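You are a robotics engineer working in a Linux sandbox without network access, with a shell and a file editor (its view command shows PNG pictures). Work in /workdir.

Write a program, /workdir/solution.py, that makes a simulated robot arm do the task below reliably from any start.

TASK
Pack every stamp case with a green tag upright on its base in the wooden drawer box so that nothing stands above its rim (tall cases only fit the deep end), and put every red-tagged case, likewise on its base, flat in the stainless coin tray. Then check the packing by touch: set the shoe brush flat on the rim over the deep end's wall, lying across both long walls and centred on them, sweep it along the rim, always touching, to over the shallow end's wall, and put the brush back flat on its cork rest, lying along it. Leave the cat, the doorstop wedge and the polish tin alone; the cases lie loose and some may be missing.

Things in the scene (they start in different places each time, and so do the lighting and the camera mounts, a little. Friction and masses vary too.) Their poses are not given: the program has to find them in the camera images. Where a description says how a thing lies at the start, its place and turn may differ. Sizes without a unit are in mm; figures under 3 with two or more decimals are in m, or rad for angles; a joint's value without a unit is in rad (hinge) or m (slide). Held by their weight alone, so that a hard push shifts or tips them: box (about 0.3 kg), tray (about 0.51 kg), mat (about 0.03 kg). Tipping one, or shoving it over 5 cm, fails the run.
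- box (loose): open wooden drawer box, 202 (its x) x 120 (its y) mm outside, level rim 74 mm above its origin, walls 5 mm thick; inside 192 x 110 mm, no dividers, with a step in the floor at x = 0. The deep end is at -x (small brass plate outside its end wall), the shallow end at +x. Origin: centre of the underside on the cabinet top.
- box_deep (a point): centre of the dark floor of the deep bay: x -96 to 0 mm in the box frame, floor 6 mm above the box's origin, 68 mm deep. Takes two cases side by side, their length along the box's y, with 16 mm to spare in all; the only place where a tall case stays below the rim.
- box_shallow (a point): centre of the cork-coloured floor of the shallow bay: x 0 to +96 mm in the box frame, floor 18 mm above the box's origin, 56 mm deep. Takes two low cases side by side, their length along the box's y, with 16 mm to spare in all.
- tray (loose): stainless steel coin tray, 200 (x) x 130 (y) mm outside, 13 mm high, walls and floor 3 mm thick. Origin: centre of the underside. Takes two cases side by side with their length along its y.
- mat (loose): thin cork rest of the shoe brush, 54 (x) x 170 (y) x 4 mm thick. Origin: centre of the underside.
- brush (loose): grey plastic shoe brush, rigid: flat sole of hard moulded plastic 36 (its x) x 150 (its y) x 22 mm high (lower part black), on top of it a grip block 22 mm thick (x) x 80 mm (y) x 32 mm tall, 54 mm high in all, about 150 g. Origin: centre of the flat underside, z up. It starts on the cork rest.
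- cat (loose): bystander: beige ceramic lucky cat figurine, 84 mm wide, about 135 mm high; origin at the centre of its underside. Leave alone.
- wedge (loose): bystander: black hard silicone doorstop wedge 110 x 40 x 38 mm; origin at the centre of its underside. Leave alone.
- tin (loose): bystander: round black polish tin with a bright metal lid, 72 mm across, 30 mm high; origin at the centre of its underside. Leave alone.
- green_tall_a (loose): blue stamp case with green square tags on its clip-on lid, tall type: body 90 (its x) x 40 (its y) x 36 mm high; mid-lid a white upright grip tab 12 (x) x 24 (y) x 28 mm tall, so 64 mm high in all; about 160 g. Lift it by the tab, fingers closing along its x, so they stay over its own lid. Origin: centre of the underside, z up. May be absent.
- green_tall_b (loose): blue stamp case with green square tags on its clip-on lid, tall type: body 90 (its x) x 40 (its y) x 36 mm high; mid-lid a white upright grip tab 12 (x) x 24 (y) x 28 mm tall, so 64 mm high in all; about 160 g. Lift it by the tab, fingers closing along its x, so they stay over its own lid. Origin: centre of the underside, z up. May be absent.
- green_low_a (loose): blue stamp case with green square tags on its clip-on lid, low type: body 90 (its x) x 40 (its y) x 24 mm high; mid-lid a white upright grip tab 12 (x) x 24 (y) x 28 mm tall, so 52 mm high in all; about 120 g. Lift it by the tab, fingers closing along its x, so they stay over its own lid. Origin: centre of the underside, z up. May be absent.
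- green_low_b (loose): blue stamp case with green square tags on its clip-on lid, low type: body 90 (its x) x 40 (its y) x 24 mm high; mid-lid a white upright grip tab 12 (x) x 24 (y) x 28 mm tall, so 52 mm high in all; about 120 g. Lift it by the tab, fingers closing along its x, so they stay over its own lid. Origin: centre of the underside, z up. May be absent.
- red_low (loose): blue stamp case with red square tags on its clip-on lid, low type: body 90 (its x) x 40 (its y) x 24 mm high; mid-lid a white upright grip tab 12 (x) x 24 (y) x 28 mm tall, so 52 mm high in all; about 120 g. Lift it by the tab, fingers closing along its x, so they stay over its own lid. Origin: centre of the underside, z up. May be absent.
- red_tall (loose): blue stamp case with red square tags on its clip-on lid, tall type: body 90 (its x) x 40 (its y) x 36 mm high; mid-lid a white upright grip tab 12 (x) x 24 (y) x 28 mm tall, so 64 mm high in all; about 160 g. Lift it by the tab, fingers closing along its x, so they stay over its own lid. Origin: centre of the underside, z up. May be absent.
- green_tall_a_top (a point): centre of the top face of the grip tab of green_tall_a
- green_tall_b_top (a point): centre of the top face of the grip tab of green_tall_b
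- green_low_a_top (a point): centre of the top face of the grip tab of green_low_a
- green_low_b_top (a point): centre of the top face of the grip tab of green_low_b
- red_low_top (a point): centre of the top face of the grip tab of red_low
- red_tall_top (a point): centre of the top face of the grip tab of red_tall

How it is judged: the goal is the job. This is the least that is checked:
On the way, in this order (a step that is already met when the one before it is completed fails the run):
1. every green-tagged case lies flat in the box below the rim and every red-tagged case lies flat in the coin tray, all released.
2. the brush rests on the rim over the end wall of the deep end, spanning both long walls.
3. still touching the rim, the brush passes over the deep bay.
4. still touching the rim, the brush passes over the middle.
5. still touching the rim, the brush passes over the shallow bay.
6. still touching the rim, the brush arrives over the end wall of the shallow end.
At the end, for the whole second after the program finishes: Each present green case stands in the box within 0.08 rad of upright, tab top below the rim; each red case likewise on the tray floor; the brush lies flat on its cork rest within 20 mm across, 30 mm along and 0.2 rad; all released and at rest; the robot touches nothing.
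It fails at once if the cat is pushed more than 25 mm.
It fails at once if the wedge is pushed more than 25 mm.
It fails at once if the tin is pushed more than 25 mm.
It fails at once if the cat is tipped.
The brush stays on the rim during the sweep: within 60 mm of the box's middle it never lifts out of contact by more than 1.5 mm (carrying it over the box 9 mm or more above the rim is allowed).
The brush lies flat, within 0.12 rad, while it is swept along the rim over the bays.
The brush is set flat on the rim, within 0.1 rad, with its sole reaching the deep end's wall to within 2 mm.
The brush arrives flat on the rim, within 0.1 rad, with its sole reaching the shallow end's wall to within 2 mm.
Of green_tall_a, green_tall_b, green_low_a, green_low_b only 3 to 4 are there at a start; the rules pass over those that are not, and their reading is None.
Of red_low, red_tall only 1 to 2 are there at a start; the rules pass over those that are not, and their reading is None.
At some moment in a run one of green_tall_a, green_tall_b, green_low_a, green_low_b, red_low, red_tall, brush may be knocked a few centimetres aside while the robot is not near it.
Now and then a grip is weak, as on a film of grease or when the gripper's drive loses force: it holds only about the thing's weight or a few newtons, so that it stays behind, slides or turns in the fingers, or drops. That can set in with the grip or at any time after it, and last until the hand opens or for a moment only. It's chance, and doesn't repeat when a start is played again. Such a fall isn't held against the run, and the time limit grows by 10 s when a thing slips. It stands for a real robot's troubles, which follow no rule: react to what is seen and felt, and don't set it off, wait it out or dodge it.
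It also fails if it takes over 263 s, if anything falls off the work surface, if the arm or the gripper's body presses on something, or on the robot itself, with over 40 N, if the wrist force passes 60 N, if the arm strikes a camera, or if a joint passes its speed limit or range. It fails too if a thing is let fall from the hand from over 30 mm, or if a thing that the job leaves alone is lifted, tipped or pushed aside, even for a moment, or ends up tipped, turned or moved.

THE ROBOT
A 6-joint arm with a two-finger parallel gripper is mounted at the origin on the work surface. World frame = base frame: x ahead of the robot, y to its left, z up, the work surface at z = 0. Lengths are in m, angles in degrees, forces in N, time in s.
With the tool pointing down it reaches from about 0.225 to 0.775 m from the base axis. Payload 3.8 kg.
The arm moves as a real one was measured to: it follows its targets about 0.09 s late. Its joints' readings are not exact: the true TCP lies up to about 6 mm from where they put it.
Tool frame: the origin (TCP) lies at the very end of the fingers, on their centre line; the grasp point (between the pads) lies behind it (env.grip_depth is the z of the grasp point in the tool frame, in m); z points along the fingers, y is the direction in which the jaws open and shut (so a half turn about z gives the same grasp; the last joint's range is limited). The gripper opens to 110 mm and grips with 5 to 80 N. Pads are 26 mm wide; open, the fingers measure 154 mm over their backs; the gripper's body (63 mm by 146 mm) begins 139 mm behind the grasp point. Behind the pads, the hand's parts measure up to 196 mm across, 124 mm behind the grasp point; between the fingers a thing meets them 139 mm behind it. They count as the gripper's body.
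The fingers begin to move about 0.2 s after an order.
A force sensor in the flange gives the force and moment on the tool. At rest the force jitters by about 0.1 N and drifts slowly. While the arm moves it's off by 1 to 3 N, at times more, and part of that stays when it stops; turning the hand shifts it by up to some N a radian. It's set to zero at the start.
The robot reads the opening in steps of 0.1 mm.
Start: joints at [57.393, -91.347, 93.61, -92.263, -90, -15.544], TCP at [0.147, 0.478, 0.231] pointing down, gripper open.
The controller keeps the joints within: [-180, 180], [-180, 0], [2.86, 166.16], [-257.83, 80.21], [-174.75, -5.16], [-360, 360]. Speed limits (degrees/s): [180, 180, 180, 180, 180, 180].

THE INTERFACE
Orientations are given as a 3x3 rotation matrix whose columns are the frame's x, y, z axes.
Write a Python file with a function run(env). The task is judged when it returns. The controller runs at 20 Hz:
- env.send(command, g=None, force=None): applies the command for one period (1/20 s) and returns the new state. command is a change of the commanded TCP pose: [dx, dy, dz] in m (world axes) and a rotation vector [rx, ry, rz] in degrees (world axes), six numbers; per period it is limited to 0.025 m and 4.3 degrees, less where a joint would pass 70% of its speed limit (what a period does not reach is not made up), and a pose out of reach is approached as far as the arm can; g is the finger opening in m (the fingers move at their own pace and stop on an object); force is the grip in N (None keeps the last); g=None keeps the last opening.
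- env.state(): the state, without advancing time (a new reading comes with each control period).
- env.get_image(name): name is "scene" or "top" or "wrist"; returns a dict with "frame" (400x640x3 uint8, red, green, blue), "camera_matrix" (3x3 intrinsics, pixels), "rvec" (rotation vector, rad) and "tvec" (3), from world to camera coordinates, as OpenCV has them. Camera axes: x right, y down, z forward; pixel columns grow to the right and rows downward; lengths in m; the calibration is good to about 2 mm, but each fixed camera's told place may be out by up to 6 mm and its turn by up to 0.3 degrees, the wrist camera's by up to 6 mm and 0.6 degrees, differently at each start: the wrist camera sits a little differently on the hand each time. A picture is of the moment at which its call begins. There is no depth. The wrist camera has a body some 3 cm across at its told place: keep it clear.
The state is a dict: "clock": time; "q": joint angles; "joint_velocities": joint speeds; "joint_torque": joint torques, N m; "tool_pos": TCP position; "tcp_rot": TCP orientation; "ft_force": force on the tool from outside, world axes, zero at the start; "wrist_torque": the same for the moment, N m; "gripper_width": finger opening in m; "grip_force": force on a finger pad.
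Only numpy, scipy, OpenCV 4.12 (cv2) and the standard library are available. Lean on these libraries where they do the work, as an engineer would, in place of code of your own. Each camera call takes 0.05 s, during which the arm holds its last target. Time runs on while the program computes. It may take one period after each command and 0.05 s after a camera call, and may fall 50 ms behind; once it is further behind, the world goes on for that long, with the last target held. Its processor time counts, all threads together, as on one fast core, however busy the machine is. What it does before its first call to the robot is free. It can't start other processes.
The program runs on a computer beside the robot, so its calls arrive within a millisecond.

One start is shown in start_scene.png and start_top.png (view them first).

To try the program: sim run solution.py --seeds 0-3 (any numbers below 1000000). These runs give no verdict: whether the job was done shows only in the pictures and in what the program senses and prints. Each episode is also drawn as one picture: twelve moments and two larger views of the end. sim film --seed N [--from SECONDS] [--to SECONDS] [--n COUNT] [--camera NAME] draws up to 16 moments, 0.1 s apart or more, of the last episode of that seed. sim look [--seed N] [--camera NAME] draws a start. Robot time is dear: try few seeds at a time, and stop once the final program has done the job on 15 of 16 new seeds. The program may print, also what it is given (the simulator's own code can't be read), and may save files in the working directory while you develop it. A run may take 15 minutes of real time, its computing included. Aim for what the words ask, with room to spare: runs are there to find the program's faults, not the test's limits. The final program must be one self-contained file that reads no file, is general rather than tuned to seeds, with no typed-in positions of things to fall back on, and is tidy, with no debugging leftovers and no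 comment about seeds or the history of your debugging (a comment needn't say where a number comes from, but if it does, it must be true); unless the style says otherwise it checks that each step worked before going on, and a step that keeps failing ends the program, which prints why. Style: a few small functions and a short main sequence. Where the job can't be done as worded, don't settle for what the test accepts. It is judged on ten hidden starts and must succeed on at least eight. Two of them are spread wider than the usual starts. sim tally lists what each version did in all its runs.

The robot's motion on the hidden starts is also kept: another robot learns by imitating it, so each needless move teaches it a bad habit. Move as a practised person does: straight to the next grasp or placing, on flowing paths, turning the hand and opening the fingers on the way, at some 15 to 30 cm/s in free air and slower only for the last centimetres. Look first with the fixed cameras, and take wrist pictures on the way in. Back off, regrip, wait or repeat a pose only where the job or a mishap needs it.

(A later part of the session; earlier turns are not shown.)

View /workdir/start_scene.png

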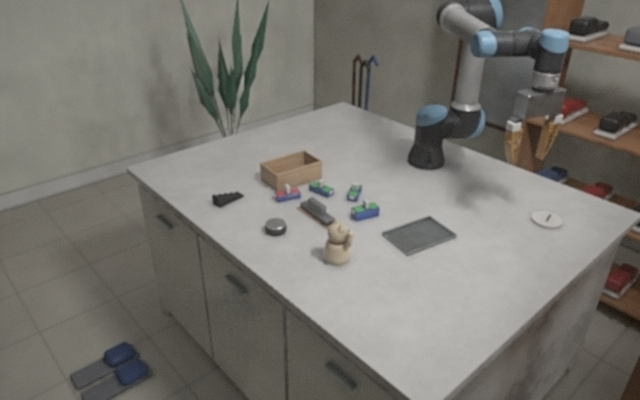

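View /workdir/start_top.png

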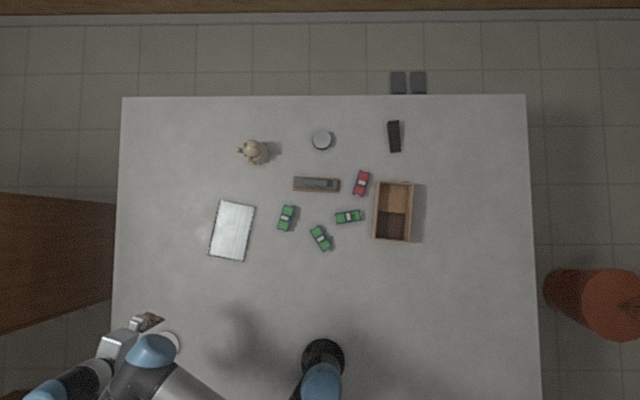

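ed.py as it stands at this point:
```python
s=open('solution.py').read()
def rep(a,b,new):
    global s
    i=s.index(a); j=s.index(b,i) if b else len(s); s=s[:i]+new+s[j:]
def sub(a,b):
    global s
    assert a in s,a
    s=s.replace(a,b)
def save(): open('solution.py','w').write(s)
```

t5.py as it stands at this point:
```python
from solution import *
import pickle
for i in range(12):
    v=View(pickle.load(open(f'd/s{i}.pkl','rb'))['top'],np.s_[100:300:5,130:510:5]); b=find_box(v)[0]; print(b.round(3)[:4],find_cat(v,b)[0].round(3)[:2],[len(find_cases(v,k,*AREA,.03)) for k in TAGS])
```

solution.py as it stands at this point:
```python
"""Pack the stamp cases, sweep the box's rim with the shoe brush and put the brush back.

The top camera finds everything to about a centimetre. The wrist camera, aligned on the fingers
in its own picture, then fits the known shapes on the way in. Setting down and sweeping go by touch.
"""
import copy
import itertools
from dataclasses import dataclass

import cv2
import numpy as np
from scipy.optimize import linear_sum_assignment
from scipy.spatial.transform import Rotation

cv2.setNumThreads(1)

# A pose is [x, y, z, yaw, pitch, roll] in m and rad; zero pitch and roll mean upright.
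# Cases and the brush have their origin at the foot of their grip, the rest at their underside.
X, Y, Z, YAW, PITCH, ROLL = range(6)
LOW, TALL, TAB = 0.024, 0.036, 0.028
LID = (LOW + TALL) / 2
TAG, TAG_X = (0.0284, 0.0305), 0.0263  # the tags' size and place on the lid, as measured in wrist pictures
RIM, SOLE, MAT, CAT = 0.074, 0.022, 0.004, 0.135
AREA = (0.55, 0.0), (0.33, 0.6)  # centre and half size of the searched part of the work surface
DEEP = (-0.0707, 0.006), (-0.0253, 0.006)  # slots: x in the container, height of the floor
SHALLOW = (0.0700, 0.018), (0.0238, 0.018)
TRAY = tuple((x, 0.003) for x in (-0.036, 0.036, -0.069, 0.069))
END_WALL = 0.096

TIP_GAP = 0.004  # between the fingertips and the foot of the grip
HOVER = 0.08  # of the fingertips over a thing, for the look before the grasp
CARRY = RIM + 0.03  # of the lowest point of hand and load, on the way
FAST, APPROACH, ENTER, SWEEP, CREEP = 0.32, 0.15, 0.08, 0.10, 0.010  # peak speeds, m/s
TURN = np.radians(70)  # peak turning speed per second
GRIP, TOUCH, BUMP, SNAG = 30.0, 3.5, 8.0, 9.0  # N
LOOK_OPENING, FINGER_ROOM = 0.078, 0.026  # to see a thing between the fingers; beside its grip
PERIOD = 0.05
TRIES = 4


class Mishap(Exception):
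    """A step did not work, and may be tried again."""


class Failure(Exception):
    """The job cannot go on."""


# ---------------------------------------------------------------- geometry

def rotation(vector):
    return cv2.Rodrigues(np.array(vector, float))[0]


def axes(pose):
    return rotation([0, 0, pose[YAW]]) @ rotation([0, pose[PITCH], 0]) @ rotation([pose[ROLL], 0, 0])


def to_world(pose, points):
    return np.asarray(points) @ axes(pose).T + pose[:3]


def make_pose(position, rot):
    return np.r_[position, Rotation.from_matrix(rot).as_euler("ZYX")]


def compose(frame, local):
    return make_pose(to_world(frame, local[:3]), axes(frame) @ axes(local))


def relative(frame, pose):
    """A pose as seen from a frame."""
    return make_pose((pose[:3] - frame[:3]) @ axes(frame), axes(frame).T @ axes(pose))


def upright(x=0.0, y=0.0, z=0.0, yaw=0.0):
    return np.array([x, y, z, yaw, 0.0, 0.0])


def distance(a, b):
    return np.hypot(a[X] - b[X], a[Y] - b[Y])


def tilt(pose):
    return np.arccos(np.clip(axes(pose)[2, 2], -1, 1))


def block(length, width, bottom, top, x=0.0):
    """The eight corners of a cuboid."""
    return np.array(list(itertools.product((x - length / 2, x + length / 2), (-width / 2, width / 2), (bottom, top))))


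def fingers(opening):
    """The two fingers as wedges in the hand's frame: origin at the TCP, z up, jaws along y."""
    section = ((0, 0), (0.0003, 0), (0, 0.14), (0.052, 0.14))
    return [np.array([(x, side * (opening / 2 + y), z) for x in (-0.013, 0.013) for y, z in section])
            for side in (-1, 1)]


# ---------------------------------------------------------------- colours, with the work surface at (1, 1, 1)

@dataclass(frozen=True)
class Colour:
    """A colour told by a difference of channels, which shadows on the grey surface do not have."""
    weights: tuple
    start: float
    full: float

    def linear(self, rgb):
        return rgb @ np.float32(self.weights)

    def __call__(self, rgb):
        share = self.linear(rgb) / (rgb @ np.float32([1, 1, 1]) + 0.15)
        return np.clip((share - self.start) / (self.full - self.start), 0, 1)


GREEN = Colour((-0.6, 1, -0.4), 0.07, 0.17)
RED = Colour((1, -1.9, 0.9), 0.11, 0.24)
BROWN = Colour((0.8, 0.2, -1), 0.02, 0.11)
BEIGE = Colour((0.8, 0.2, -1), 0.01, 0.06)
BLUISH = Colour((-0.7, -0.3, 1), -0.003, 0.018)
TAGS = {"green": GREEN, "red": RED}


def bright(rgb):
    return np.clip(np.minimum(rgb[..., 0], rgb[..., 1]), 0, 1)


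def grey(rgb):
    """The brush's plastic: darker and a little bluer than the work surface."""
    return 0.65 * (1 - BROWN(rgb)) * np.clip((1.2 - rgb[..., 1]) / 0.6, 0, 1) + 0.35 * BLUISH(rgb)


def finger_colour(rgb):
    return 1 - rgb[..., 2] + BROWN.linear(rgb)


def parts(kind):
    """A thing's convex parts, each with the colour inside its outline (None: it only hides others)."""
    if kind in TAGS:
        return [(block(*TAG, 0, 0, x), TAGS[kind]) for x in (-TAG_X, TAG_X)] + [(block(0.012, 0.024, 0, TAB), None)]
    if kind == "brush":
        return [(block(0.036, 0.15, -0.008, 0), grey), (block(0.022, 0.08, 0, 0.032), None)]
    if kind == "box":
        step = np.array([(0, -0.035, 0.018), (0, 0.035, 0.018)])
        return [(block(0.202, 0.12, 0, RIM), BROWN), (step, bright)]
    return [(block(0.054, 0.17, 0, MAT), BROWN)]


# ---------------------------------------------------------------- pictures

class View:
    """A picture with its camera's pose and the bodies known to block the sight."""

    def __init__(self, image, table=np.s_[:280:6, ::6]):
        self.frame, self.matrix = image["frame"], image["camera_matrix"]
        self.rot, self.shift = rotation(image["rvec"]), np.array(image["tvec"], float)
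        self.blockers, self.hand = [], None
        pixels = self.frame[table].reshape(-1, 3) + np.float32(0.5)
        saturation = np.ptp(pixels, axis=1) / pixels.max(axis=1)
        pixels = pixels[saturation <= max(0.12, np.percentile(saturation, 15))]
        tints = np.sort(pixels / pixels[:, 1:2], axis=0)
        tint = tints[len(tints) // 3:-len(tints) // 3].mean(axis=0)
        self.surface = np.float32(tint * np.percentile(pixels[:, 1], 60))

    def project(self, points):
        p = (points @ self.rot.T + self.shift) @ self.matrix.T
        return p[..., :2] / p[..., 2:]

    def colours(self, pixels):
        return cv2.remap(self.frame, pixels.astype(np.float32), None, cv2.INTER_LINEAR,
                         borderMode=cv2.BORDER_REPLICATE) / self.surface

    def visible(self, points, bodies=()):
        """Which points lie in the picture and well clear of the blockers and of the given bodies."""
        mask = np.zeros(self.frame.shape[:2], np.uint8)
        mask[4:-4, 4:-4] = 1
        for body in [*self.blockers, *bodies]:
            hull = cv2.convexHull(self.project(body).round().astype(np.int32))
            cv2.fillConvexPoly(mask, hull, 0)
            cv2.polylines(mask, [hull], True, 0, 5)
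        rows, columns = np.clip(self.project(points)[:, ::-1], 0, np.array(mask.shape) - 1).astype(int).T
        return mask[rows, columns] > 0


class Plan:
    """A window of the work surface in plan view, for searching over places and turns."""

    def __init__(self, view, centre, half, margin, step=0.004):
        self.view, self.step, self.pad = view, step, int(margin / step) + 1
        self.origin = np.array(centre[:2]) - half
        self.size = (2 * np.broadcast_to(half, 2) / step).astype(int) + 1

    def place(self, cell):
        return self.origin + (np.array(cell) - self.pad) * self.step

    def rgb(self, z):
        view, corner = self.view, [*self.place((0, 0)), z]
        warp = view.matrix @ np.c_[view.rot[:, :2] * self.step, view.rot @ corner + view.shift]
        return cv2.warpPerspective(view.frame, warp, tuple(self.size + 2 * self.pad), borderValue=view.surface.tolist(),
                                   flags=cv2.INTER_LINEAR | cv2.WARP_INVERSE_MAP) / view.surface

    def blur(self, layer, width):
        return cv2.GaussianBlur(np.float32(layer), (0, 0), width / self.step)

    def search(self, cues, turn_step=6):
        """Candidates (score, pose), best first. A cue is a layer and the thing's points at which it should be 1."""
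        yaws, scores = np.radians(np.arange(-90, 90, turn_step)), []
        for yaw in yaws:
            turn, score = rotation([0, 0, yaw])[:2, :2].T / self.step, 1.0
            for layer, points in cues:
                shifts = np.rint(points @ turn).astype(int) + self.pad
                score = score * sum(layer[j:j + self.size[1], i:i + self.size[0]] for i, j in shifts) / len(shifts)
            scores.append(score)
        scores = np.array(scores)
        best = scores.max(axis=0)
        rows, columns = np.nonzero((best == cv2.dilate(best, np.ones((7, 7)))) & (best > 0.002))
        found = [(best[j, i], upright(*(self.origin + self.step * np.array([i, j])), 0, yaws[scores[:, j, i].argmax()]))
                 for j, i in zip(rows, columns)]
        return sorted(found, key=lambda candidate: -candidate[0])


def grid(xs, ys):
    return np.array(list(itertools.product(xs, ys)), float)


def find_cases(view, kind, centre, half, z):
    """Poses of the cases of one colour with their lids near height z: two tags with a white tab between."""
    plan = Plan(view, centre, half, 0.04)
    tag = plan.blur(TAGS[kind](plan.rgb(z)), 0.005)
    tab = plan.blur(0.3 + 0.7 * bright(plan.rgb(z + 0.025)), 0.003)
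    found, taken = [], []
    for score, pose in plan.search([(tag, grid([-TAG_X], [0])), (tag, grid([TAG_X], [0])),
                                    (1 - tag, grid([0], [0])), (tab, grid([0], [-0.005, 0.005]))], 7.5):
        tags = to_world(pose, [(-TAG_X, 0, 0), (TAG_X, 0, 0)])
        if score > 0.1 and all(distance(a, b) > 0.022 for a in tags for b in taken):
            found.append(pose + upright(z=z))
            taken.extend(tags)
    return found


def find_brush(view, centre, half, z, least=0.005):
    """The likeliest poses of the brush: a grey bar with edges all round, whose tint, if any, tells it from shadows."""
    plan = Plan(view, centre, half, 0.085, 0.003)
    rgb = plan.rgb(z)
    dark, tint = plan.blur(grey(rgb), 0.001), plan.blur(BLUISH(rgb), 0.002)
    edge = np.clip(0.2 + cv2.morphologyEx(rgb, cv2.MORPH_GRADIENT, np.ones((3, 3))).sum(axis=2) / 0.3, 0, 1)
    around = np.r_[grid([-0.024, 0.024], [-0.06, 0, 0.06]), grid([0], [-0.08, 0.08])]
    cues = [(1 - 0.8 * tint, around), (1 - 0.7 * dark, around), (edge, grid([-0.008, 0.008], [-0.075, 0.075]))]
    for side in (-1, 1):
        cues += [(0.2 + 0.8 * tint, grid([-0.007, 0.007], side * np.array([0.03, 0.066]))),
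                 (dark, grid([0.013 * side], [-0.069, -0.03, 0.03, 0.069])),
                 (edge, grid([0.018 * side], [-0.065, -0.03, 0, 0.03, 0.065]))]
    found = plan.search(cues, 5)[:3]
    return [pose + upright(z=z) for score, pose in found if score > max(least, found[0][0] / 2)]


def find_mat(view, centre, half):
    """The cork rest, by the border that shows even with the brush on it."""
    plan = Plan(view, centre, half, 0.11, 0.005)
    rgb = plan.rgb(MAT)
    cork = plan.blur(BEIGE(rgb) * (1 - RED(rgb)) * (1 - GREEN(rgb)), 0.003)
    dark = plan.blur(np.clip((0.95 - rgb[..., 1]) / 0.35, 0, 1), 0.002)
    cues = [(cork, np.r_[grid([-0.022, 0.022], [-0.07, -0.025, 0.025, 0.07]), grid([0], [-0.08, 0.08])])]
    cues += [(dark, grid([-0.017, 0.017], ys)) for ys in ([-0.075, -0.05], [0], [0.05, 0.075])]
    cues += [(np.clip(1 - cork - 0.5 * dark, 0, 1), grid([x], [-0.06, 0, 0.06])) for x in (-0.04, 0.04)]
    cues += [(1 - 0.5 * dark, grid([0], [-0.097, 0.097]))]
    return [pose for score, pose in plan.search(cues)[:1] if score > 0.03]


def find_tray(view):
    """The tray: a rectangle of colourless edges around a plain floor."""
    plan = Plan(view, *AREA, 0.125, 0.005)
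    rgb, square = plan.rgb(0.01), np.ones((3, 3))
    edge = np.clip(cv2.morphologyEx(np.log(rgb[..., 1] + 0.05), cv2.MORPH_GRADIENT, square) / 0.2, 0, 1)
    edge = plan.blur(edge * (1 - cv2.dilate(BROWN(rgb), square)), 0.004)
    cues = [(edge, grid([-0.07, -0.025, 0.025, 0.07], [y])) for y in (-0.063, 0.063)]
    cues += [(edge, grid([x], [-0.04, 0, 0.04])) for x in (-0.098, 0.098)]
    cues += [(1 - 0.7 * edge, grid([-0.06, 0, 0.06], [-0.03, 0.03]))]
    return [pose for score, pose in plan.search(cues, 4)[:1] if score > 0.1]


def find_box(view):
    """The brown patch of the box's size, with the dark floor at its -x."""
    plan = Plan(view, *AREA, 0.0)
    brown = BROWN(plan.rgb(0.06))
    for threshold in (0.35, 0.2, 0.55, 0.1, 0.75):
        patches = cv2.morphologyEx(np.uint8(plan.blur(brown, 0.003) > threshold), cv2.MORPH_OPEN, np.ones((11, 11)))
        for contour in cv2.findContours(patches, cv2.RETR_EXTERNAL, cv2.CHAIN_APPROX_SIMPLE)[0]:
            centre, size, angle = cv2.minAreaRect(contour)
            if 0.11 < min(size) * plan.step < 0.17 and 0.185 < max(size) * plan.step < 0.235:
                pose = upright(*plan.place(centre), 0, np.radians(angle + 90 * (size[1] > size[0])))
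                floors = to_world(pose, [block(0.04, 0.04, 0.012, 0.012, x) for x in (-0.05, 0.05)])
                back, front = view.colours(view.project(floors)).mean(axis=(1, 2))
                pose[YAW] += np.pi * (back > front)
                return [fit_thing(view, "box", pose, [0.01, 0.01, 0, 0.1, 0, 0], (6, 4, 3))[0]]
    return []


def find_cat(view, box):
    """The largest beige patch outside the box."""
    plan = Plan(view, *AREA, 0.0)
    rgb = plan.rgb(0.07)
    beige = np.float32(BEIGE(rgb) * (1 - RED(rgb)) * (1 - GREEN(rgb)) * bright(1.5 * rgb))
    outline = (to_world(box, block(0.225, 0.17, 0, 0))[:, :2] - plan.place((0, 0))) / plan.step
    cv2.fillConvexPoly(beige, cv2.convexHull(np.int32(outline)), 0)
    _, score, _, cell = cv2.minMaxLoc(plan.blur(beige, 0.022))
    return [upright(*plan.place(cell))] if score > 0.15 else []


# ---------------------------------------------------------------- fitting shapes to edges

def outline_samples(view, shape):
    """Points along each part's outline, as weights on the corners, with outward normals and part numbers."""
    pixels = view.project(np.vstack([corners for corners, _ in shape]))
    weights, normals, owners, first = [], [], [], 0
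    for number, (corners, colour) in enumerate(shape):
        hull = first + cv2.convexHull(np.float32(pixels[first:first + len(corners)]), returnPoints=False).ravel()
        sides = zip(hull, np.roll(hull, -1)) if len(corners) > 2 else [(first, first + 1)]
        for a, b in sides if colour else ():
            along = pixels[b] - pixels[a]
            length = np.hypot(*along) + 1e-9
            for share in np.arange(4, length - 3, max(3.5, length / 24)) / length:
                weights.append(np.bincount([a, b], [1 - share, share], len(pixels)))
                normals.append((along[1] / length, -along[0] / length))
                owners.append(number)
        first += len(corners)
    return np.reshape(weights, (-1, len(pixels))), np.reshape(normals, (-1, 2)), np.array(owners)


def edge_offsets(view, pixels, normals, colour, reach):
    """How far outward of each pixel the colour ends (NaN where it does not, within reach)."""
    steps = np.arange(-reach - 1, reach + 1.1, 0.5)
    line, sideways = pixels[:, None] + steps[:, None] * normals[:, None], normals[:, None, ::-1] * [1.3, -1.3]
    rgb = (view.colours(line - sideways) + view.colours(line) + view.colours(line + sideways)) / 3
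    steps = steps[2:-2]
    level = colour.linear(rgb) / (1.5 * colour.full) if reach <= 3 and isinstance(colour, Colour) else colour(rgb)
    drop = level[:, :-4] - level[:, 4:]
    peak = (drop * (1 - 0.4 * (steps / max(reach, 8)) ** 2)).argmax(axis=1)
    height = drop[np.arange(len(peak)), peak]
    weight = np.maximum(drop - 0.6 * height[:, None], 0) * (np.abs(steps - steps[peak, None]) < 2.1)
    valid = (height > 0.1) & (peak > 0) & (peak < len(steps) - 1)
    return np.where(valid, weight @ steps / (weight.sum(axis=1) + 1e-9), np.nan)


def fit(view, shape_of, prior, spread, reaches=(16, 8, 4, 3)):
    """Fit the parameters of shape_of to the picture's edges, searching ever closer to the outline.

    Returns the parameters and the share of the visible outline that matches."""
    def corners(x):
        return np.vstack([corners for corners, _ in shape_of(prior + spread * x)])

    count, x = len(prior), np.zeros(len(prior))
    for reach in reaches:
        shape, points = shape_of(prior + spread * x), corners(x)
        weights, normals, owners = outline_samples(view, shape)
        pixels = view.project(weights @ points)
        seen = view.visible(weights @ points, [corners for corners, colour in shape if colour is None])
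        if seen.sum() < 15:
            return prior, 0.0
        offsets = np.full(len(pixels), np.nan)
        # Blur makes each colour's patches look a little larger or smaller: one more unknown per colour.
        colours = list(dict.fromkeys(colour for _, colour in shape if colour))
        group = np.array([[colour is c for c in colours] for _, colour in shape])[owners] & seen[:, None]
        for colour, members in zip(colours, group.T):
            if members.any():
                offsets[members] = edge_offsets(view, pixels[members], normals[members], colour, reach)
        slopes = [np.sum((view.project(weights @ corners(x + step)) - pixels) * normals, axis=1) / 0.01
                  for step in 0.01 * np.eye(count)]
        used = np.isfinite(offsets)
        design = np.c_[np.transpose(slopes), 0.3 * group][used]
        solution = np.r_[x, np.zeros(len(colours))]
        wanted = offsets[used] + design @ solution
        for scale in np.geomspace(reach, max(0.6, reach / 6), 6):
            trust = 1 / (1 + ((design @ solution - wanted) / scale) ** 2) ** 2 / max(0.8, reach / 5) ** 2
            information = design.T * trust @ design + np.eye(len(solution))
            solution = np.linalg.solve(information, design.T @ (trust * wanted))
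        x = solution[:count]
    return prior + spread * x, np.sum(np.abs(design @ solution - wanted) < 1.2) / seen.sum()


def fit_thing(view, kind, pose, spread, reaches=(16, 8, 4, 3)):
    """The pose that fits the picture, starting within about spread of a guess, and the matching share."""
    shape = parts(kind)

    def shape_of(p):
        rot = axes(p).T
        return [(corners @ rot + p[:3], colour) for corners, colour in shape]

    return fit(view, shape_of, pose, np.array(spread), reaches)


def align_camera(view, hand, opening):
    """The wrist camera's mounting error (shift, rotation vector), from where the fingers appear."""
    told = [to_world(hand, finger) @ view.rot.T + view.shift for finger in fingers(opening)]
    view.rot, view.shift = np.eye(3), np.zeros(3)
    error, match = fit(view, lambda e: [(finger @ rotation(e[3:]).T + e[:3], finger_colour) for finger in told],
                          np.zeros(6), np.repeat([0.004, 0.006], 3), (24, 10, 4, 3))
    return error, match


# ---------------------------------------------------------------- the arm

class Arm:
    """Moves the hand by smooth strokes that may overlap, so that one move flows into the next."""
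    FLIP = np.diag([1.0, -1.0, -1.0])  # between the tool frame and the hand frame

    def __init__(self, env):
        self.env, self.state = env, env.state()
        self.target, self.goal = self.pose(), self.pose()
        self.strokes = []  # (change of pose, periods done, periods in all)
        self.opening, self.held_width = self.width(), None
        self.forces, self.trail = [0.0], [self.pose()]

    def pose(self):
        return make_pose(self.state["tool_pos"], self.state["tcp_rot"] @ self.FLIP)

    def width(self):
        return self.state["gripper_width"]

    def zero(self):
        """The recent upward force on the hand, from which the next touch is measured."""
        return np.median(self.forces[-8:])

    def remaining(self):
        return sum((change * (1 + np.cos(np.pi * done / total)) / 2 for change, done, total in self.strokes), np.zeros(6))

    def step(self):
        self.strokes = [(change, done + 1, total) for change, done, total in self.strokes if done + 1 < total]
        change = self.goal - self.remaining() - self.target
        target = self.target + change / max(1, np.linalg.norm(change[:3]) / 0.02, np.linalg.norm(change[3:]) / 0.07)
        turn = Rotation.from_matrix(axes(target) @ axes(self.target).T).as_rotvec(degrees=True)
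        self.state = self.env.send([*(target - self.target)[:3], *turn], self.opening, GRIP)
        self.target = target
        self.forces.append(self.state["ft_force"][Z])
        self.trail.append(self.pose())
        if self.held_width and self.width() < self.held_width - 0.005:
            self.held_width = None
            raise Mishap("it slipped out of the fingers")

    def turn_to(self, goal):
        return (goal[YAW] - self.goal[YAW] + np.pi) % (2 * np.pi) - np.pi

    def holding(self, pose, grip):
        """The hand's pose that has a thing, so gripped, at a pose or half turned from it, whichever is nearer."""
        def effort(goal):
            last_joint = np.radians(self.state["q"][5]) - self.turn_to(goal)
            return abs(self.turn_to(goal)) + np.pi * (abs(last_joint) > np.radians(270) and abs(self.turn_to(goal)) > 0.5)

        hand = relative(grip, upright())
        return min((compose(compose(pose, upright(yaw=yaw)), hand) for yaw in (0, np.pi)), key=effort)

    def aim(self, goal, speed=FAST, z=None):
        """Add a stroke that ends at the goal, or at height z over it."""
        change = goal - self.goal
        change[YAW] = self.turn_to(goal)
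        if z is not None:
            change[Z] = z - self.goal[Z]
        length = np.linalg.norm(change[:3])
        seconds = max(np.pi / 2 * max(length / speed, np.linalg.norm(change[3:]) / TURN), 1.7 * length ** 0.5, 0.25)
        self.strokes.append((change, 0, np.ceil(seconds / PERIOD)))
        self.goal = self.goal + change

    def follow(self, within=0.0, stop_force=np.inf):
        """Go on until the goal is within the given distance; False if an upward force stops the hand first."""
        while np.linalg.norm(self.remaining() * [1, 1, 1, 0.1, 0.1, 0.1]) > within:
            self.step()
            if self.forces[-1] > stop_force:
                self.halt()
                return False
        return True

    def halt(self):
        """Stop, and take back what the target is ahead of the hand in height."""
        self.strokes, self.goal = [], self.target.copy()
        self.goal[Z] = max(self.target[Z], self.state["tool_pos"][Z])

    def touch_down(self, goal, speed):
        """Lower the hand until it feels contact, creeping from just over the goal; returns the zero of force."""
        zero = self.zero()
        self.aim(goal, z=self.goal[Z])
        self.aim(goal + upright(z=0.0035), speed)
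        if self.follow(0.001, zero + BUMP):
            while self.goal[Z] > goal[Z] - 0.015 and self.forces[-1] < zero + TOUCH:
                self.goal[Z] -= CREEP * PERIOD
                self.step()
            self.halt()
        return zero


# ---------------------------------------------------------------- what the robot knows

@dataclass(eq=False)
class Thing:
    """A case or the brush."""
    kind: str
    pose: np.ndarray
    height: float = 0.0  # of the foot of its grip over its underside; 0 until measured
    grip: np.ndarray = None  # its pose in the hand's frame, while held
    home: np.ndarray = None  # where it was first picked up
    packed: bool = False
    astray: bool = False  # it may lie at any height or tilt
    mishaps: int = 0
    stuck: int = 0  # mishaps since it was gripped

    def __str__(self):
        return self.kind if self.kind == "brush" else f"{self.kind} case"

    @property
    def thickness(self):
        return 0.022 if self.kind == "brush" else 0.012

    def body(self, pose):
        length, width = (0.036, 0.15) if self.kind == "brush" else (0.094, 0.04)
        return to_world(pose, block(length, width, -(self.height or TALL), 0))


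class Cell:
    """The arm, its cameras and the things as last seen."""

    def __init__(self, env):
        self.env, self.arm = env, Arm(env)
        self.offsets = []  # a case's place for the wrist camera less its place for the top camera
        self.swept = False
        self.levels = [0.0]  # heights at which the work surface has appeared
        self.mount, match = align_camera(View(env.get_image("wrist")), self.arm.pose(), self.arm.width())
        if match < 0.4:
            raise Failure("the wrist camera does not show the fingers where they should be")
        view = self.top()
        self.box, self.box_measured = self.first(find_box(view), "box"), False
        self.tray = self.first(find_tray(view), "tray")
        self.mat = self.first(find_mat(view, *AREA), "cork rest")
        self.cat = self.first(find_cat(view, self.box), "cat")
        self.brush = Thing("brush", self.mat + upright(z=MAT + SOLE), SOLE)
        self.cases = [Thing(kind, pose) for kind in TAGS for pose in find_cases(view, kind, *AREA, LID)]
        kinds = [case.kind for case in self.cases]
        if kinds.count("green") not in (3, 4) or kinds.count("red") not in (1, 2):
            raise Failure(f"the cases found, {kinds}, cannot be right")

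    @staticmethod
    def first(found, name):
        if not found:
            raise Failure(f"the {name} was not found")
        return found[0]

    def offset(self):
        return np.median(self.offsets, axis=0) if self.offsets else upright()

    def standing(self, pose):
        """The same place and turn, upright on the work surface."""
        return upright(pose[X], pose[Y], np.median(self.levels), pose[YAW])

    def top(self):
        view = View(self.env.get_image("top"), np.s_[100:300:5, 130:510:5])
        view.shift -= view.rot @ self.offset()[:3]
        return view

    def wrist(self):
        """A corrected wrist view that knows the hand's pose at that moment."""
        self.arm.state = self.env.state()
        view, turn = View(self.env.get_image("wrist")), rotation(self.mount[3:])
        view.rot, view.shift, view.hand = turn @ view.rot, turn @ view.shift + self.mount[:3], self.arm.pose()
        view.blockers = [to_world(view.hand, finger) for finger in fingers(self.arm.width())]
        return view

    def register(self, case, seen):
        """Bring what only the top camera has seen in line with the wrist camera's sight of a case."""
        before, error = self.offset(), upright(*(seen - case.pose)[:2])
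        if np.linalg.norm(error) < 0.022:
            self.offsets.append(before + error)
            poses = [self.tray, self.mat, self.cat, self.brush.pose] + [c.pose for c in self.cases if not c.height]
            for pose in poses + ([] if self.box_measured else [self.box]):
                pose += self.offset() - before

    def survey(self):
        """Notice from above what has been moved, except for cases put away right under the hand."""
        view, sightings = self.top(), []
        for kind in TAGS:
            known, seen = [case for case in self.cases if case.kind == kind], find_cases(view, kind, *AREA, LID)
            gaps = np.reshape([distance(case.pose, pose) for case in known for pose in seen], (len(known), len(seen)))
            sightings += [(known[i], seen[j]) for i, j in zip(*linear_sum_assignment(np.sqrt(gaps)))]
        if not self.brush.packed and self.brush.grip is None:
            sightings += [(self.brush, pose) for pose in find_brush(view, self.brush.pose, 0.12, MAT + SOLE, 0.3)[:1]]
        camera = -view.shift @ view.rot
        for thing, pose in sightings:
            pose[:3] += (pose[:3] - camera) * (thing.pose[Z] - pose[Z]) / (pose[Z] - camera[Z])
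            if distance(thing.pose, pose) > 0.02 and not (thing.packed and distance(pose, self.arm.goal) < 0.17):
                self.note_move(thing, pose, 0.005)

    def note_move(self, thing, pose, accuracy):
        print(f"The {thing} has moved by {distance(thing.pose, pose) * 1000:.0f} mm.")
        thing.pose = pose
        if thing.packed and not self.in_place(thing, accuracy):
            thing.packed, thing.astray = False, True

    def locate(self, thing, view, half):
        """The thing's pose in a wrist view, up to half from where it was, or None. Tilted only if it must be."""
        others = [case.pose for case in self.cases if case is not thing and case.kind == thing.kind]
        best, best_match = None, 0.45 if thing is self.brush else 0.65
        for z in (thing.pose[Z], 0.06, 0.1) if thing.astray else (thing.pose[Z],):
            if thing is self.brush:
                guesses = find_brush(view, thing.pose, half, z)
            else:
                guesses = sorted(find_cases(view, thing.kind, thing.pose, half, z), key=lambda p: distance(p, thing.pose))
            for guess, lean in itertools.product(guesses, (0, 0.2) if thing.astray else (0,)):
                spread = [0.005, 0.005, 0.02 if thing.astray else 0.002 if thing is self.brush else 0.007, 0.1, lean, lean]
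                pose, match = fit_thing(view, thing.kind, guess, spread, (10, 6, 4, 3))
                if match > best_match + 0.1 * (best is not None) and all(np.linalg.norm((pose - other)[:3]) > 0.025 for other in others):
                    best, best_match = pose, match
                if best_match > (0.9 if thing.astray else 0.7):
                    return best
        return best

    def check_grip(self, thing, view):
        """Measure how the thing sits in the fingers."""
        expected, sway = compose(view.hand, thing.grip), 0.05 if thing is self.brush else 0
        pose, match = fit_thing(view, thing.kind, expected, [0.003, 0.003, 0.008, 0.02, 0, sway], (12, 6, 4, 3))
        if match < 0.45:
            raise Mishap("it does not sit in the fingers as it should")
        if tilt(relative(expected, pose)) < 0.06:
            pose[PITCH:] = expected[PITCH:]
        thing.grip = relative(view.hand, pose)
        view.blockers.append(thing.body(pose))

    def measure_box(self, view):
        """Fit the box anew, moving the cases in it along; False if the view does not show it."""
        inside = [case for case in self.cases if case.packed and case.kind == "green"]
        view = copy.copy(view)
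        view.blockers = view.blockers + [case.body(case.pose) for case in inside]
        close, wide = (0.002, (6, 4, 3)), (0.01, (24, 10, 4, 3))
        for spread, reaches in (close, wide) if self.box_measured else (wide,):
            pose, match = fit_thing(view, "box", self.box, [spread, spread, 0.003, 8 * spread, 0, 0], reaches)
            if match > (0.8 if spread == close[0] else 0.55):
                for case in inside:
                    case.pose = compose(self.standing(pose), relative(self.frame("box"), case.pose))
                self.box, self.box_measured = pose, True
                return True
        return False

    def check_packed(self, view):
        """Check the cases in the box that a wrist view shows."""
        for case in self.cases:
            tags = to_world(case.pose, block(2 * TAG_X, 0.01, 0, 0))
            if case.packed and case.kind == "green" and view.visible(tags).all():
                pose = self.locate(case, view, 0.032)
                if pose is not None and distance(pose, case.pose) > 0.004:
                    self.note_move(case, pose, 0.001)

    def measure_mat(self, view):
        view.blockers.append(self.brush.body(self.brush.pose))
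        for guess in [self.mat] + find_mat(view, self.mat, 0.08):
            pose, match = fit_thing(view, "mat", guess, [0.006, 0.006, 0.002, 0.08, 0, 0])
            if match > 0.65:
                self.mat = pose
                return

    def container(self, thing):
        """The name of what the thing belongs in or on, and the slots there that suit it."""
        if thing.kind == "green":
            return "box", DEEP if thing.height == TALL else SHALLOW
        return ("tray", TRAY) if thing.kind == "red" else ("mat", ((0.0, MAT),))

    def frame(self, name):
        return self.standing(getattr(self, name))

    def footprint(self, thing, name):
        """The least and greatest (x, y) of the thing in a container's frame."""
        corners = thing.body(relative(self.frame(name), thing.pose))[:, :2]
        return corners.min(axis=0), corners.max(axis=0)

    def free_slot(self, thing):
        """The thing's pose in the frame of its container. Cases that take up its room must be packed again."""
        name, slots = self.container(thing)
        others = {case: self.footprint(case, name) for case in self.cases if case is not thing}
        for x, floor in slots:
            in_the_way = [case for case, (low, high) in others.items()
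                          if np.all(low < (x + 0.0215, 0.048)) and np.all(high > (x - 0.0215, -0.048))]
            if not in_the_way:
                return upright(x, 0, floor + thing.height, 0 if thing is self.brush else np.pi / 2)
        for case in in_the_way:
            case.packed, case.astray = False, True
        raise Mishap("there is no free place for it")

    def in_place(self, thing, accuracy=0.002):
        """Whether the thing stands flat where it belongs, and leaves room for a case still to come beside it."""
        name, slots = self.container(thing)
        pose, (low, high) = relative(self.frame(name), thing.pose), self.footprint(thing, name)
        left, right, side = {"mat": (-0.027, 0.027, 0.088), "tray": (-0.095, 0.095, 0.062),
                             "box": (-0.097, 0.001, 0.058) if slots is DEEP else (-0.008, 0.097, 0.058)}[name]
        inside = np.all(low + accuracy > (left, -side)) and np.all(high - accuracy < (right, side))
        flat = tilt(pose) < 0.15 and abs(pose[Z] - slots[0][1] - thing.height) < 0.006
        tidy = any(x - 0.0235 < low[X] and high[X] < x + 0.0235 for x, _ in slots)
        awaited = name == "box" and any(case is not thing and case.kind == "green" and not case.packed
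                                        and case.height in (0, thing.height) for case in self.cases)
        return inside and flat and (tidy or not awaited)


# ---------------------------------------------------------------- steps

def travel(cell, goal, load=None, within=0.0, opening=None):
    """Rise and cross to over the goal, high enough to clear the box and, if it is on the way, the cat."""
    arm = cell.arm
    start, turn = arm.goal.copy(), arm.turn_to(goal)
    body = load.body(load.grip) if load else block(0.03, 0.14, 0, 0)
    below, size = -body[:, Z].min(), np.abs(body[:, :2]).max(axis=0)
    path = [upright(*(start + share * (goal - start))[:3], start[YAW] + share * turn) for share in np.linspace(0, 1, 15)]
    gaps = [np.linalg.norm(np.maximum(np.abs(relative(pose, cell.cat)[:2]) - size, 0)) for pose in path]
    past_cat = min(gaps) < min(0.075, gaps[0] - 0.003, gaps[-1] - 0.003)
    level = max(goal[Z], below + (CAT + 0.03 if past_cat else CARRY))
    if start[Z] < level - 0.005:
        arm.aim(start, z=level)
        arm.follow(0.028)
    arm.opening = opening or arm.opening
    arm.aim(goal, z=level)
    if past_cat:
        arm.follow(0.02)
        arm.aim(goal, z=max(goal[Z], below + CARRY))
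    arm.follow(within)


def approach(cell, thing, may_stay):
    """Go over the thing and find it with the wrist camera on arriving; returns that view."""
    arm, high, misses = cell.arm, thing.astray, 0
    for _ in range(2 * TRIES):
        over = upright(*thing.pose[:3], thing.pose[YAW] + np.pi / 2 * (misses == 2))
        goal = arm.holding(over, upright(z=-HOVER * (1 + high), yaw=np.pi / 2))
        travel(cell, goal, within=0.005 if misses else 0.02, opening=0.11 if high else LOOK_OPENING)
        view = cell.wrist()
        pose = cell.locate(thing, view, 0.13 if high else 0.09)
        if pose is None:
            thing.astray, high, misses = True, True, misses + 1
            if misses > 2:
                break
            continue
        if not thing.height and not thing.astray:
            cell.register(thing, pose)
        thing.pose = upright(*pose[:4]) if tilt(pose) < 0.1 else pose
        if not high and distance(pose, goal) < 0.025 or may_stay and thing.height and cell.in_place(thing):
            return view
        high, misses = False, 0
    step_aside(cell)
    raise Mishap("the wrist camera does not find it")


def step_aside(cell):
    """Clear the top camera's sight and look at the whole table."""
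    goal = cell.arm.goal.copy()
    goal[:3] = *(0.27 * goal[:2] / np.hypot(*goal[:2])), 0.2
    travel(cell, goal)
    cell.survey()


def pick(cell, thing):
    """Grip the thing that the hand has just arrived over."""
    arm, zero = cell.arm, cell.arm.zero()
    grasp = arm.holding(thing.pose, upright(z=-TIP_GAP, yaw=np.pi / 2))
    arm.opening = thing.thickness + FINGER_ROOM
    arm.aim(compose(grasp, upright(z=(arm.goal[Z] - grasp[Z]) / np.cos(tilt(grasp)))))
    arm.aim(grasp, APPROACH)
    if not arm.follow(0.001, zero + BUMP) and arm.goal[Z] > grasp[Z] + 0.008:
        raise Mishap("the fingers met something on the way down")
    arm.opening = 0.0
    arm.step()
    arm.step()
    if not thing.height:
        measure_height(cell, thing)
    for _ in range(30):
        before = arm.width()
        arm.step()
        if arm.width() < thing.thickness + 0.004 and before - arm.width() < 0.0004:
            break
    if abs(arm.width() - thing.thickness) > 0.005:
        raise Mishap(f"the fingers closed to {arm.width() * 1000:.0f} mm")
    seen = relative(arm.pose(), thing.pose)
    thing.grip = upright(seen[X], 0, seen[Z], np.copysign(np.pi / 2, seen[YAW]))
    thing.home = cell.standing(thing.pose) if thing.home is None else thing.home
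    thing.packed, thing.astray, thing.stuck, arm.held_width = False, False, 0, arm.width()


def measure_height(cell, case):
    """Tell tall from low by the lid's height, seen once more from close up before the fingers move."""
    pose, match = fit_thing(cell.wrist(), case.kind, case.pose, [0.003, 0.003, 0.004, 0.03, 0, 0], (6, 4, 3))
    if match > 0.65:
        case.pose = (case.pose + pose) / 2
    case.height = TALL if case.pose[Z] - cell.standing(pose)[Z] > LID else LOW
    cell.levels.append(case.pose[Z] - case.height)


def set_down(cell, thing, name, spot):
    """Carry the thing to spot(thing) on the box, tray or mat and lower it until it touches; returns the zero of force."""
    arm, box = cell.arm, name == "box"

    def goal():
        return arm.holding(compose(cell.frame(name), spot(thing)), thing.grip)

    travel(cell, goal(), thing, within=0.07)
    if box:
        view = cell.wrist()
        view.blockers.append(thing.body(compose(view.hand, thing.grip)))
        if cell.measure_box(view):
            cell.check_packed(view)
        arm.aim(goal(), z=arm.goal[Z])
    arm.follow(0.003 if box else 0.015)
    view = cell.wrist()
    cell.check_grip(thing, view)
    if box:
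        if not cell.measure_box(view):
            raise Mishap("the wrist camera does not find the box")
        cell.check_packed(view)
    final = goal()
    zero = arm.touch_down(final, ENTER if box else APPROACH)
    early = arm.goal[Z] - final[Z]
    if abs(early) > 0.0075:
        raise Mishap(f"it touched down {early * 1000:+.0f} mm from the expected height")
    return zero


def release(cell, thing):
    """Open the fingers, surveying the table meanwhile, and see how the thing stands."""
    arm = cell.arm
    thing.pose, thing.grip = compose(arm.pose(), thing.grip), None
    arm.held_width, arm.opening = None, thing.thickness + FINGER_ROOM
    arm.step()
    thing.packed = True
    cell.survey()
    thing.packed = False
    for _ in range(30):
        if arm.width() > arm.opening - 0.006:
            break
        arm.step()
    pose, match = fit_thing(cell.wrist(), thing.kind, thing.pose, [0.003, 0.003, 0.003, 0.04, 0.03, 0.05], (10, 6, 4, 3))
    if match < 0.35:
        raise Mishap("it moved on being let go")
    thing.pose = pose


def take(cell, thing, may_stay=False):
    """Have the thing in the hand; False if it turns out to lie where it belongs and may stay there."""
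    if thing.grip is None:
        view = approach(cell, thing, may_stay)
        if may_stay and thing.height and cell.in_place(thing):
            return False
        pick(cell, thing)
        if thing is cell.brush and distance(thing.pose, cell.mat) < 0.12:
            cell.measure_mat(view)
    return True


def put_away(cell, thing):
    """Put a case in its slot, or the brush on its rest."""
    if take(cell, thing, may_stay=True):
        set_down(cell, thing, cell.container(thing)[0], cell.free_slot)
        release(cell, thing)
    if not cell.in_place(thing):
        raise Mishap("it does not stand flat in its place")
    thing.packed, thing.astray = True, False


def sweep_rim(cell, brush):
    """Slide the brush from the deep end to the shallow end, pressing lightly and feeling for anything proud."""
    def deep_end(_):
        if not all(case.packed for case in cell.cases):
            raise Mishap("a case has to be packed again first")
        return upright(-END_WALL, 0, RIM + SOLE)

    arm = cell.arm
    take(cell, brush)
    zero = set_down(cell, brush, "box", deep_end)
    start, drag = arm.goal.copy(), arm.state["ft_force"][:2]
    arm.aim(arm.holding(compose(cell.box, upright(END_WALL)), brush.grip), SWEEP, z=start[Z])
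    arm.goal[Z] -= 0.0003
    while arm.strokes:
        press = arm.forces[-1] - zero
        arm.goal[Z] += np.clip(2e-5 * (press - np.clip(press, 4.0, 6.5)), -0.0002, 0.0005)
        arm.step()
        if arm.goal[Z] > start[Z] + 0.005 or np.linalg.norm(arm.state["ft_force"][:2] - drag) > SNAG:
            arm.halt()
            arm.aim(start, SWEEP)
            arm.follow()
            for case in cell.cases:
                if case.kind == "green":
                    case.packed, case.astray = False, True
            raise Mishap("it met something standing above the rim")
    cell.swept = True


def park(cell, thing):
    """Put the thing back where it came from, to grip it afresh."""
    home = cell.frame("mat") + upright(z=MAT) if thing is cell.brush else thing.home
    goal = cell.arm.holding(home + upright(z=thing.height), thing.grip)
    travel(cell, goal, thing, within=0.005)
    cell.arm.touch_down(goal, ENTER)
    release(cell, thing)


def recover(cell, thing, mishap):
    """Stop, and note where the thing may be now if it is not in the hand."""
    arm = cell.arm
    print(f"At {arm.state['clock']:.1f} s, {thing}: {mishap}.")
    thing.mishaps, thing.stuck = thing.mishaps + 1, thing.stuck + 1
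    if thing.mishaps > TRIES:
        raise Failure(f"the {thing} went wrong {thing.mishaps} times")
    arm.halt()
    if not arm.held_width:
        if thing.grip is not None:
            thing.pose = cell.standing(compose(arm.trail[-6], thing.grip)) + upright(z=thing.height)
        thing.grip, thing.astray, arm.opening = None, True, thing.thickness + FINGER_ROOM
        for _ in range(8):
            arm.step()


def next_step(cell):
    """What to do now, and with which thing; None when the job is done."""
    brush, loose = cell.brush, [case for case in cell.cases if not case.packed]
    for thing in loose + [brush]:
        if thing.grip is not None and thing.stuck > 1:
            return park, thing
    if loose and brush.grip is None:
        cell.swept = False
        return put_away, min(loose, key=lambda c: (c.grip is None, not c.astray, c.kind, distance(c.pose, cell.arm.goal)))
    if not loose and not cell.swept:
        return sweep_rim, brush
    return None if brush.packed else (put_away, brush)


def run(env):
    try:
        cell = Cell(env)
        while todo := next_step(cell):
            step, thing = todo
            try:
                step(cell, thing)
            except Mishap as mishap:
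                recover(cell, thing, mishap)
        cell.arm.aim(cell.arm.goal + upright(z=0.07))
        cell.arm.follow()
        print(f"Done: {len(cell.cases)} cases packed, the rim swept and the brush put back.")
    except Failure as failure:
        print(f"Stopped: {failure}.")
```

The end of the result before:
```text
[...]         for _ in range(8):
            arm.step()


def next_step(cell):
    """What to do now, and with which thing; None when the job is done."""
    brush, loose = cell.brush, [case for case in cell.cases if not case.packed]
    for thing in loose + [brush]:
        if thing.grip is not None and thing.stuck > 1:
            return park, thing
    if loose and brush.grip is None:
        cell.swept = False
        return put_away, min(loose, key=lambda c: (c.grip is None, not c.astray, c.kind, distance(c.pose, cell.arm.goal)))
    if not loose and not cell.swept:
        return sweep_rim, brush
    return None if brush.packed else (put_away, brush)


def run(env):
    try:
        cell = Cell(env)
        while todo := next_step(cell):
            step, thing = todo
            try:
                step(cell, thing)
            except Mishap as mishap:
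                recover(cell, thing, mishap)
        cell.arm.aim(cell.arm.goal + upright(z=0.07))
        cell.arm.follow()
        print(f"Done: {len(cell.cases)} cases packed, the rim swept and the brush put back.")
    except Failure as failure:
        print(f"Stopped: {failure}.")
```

```bash
cd /workdir; python3 - <<'E'
from ed import *
sub("import copy\n","import contextlib\nimport copy\n")
sub("TRIES = 4","TRIES = 5")
sub('''        thing.grip = relative(view.hand, pose)
''','''        if abs(pose[Z] - expected[Z]) < 0.004:
            pose[Z] = expected[Z]
        thing.grip = relative(view.hand, pose)
''')
sub('"""Measure how the thing sits in the fingers."""','"""Measure how the thing sits in the fingers. A slide or tilt counts only beyond the picture\'s noise."""')
rep("    final = goal()","    return zero\n\n\ndef release",'''    zero = arm.touch_down(goal(), ENTER if box else APPROACH)
    if abs(arm.goal[Z] - goal()[Z]) > 0.007:
        cell.check_grip(thing, cell.wrist())
        early = arm.goal[Z] - goal()[Z]
        if abs(early) > 0.007:
            raise Mishap(f"it touched down {early * 1000:+.0f} mm from the expected height")
''')
sub('''    thing.packed = True
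    cell.survey()
    thing.packed = False
''','''    cell.survey(skip=thing)
''')
sub("    def survey(self):","    def survey(self, skip=None):")
sub('''            if distance(thing.pose, pose) > 0.02 and not (thing.packed and distance(pose, self.arm.goal) < 0.17):
''','''            hidden = thing is skip or thing.packed and distance(pose, self.arm.goal) < 0.17
            if distance(thing.pose, pose) > 0.02 and not hidden:
''')
sub("except for cases put away right under the hand","except for what the hand may partly hide")
rep("    arm.halt()\n    if not arm.held_width","def next_step",'''    arm.halt()
    last_held = arm.trail[-6:][0]  # the fingers take about this long to close on nothing
    with contextlib.suppress(Mishap):
        arm.wait(3)
    if not arm.held_width:
        if thing.grip is not None:
            thing.pose = cell.standing(compose(last_held, thing.grip)) + upright(z=thing.height)
        thing.grip, thing.astray, arm.opening = None, True, thing.thickness + FINGER_ROOM
        arm.wait(5)


''')
sub("    def turn_to(self",'''    def wait(self, periods):
        for _ in range(periods):
            self.step()

    def turn_to(self''')
sub("    arm.step()\n    arm.step()\n","    arm.wait(2)\n")
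sub('''    _, score, _, cell = cv2.minMaxLoc(plan.blur(beige, 0.022))
    return [upright(*plan.place(cell))] if score > 0.15 else []''','''    return upright(*plan.place(cv2.minMaxLoc(plan.blur(beige, 0.022))[3]))''')
sub('self.first(find_cat(view, self.box), "cat")','find_cat(view, self.box)')
sub("AREA = (0.55, 0.0), (0.33, 0.6)","AREA = (0.56, 0.0), (0.35, 0.62)")
sub('''        self.cases = [Thing(kind, pose) for kind in TAGS for pose in find_cases(view, kind, *AREA, LID)]
''','''        self.cases = [Thing(kind, pose) for kind, most in (("green", 4), ("red", 2))
                      for pose in find_cases(view, kind, *AREA, LID)[:most]]
''')
sub('''kinds.count("green") not in (3, 4) or kinds.count("red") not in (1, 2):
            raise Failure(f"the cases found, {kinds}, cannot be right")''','''kinds.count("green") < 3 or "red" not in kinds:
            raise Failure(f"too few cases were found: {kinds}")''')
sub("END_WALL = 0.096","END_WALL = 0.096  # x of the brush's middle at the two ends of the sweep")
sub("MAT, CAT = 0.074, 0.022, 0.004, 0.135","MAT, CAT = 0.074, 0.022, 0.004, 0.135  # heights")
sub("LOW, TALL, TAB = 0.024, 0.036, 0.028","LOW, TALL, TAB = 0.024, 0.036, 0.028  # heights of the case bodies and of the tab")
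sub('''                if match > best_match + 0.1 * (best is not None) and all(np.linalg.norm((pose - other)[:3]) > 0.025 for other in others):
''','''                is_another = any(np.linalg.norm((pose - other)[:3]) < 0.025 for other in others)
                if match > best_match + 0.1 * (best is not None) and not is_another:
''')
save()
E
python3 t5.py; awk 'length>125' solution.py; sim run solution.py --seeds 100-107 | grep -v printed
```

```text
seed 100: ran (48.02 s, 0.17 s of it while the program computed)
  peaks (forces smoothed over 0.04 s; joint_speed as a share of its limit): {'wrist_N': 8.55, 'joint_speed': 0.5}
    Done: 4 cases packed, the rim swept and the brush put back.
seed 101: ran (72.73 s, 0.12 s of it while the program computed)
  peaks (forces smoothed over 0.04 s; joint_speed as a share of its limit): {'wrist_N': 11.57, 'joint_speed': 0.53}
    The green case has moved by 49 mm.
    At 54.2 s, brush: the fingers closed to 33 mm.
    At 58.1 s, brush: the fingers closed to 33 mm.
    The green case has moved by 30 mm.
    Done: 4 cases packed, the rim swept and the brush put back.
seed 102: ran (62.81 s, 0.16 s of it while the program computed)
  peaks (forces smoothed over 0.04 s; joint_speed as a share of its limit): {'wrist_N': 12.16, 'joint_speed': 0.55}
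    The green case has moved by 42 mm.
    Done: 6 cases packed, the rim swept and the brush put back.
seed 103: ran (58.63 s, 0.08 s of it while the program computed)
  peaks (forces smoothed over 0.04 s; joint_speed as a share of its limit): {'wrist_N': 7.2, 'joint_speed': 0.53}
    The green case has moved by 9 mm.
    Done: 5 cases packed, the rim swept and the brush put back.
seed 104: ran (77.28 s, 2.28 s of it while the program computed)
  peaks (forces smoothed over 0.04 s; joint_speed as a share of its limit): {'wrist_N': 5.73, 'joint_speed': 0.5}
    The green case has moved by 52 mm.
    At 44.3 s, brush: the fingers closed to 0 mm.
    At 47.5 s, brush: the fingers closed to 0 mm.
    At 55.4 s, brush: the fingers closed to 0 mm.
    At 65.5 s, brush: the wrist camera does not find it.
    At 69.4 s, brush: the fingers closed to 0 mm.
    At 76.0 s, brush: the fingers closed to 0 mm.
    Stopped: the brush went wrong 6 times.
seed 105: stopped at 29.65 s: the force at the wrist passed 60 N (29.65 s)
  peaks (forces smoothed over 0.04 s; joint_speed as a share of its limit): {'wrist_N': 60.62, 'joint_speed': 0.41}
seed 106: ran (55.8 s)
  peaks (forces smoothed over 0.04 s; joint_speed as a share of its limit): {'wrist_N': 15.28, 'joint_speed': 0.34}
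    The green case has moved by 6 mm.
    Done: 5 cases packed, the rim swept and the brush put back.
seed 107: ran (45.1 s)
  peaks (forces smoothed over 0.04 s; joint_speed as a share of its limit): {'wrist_N': 7.93, 'joint_speed': 0.54}
    Done: 4 cases packed, the rim swept and the brush put back.
seed 100 drawn, picture: /workdir/pics/film_43_100.png
seed 101 drawn, picture: /workdir/pics/film_43_101.png
seed 102 drawn, picture: /workdir/pics/film_43_102.png
seed 103 drawn, picture: /workdir/pics/film_43_103.png
seed 104 drawn, picture: /workdir/pics/film_43_104.png
seed 105 drawn, picture: /workdir/pics/film_43_105.png
seed 106 drawn, picture: /workdir/pics/film_43_106.png
seed 107 drawn, picture: /workdir/pics/film_43_107.png
8 run
Traceback (most recent call last):
  File "/workdir/t5.py", line 4, in <module>
    v=View(pickle.load(open(f'd/s{i}.pkl','rb'))['top'],np.s_[100:300:5,130:510:5]); b=find_box(v)[0]; print(b.round(3)[:4],find_cat(v,b)[0].round(3)[:2],[len(find_cases(v,k,*AREA,.03)) for k in TAGS])
                                                                                                                            ~~~~~~~~~~~~~~~~~~~~~~~~~^^^^
IndexError: invalid index to scalar variable.
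```

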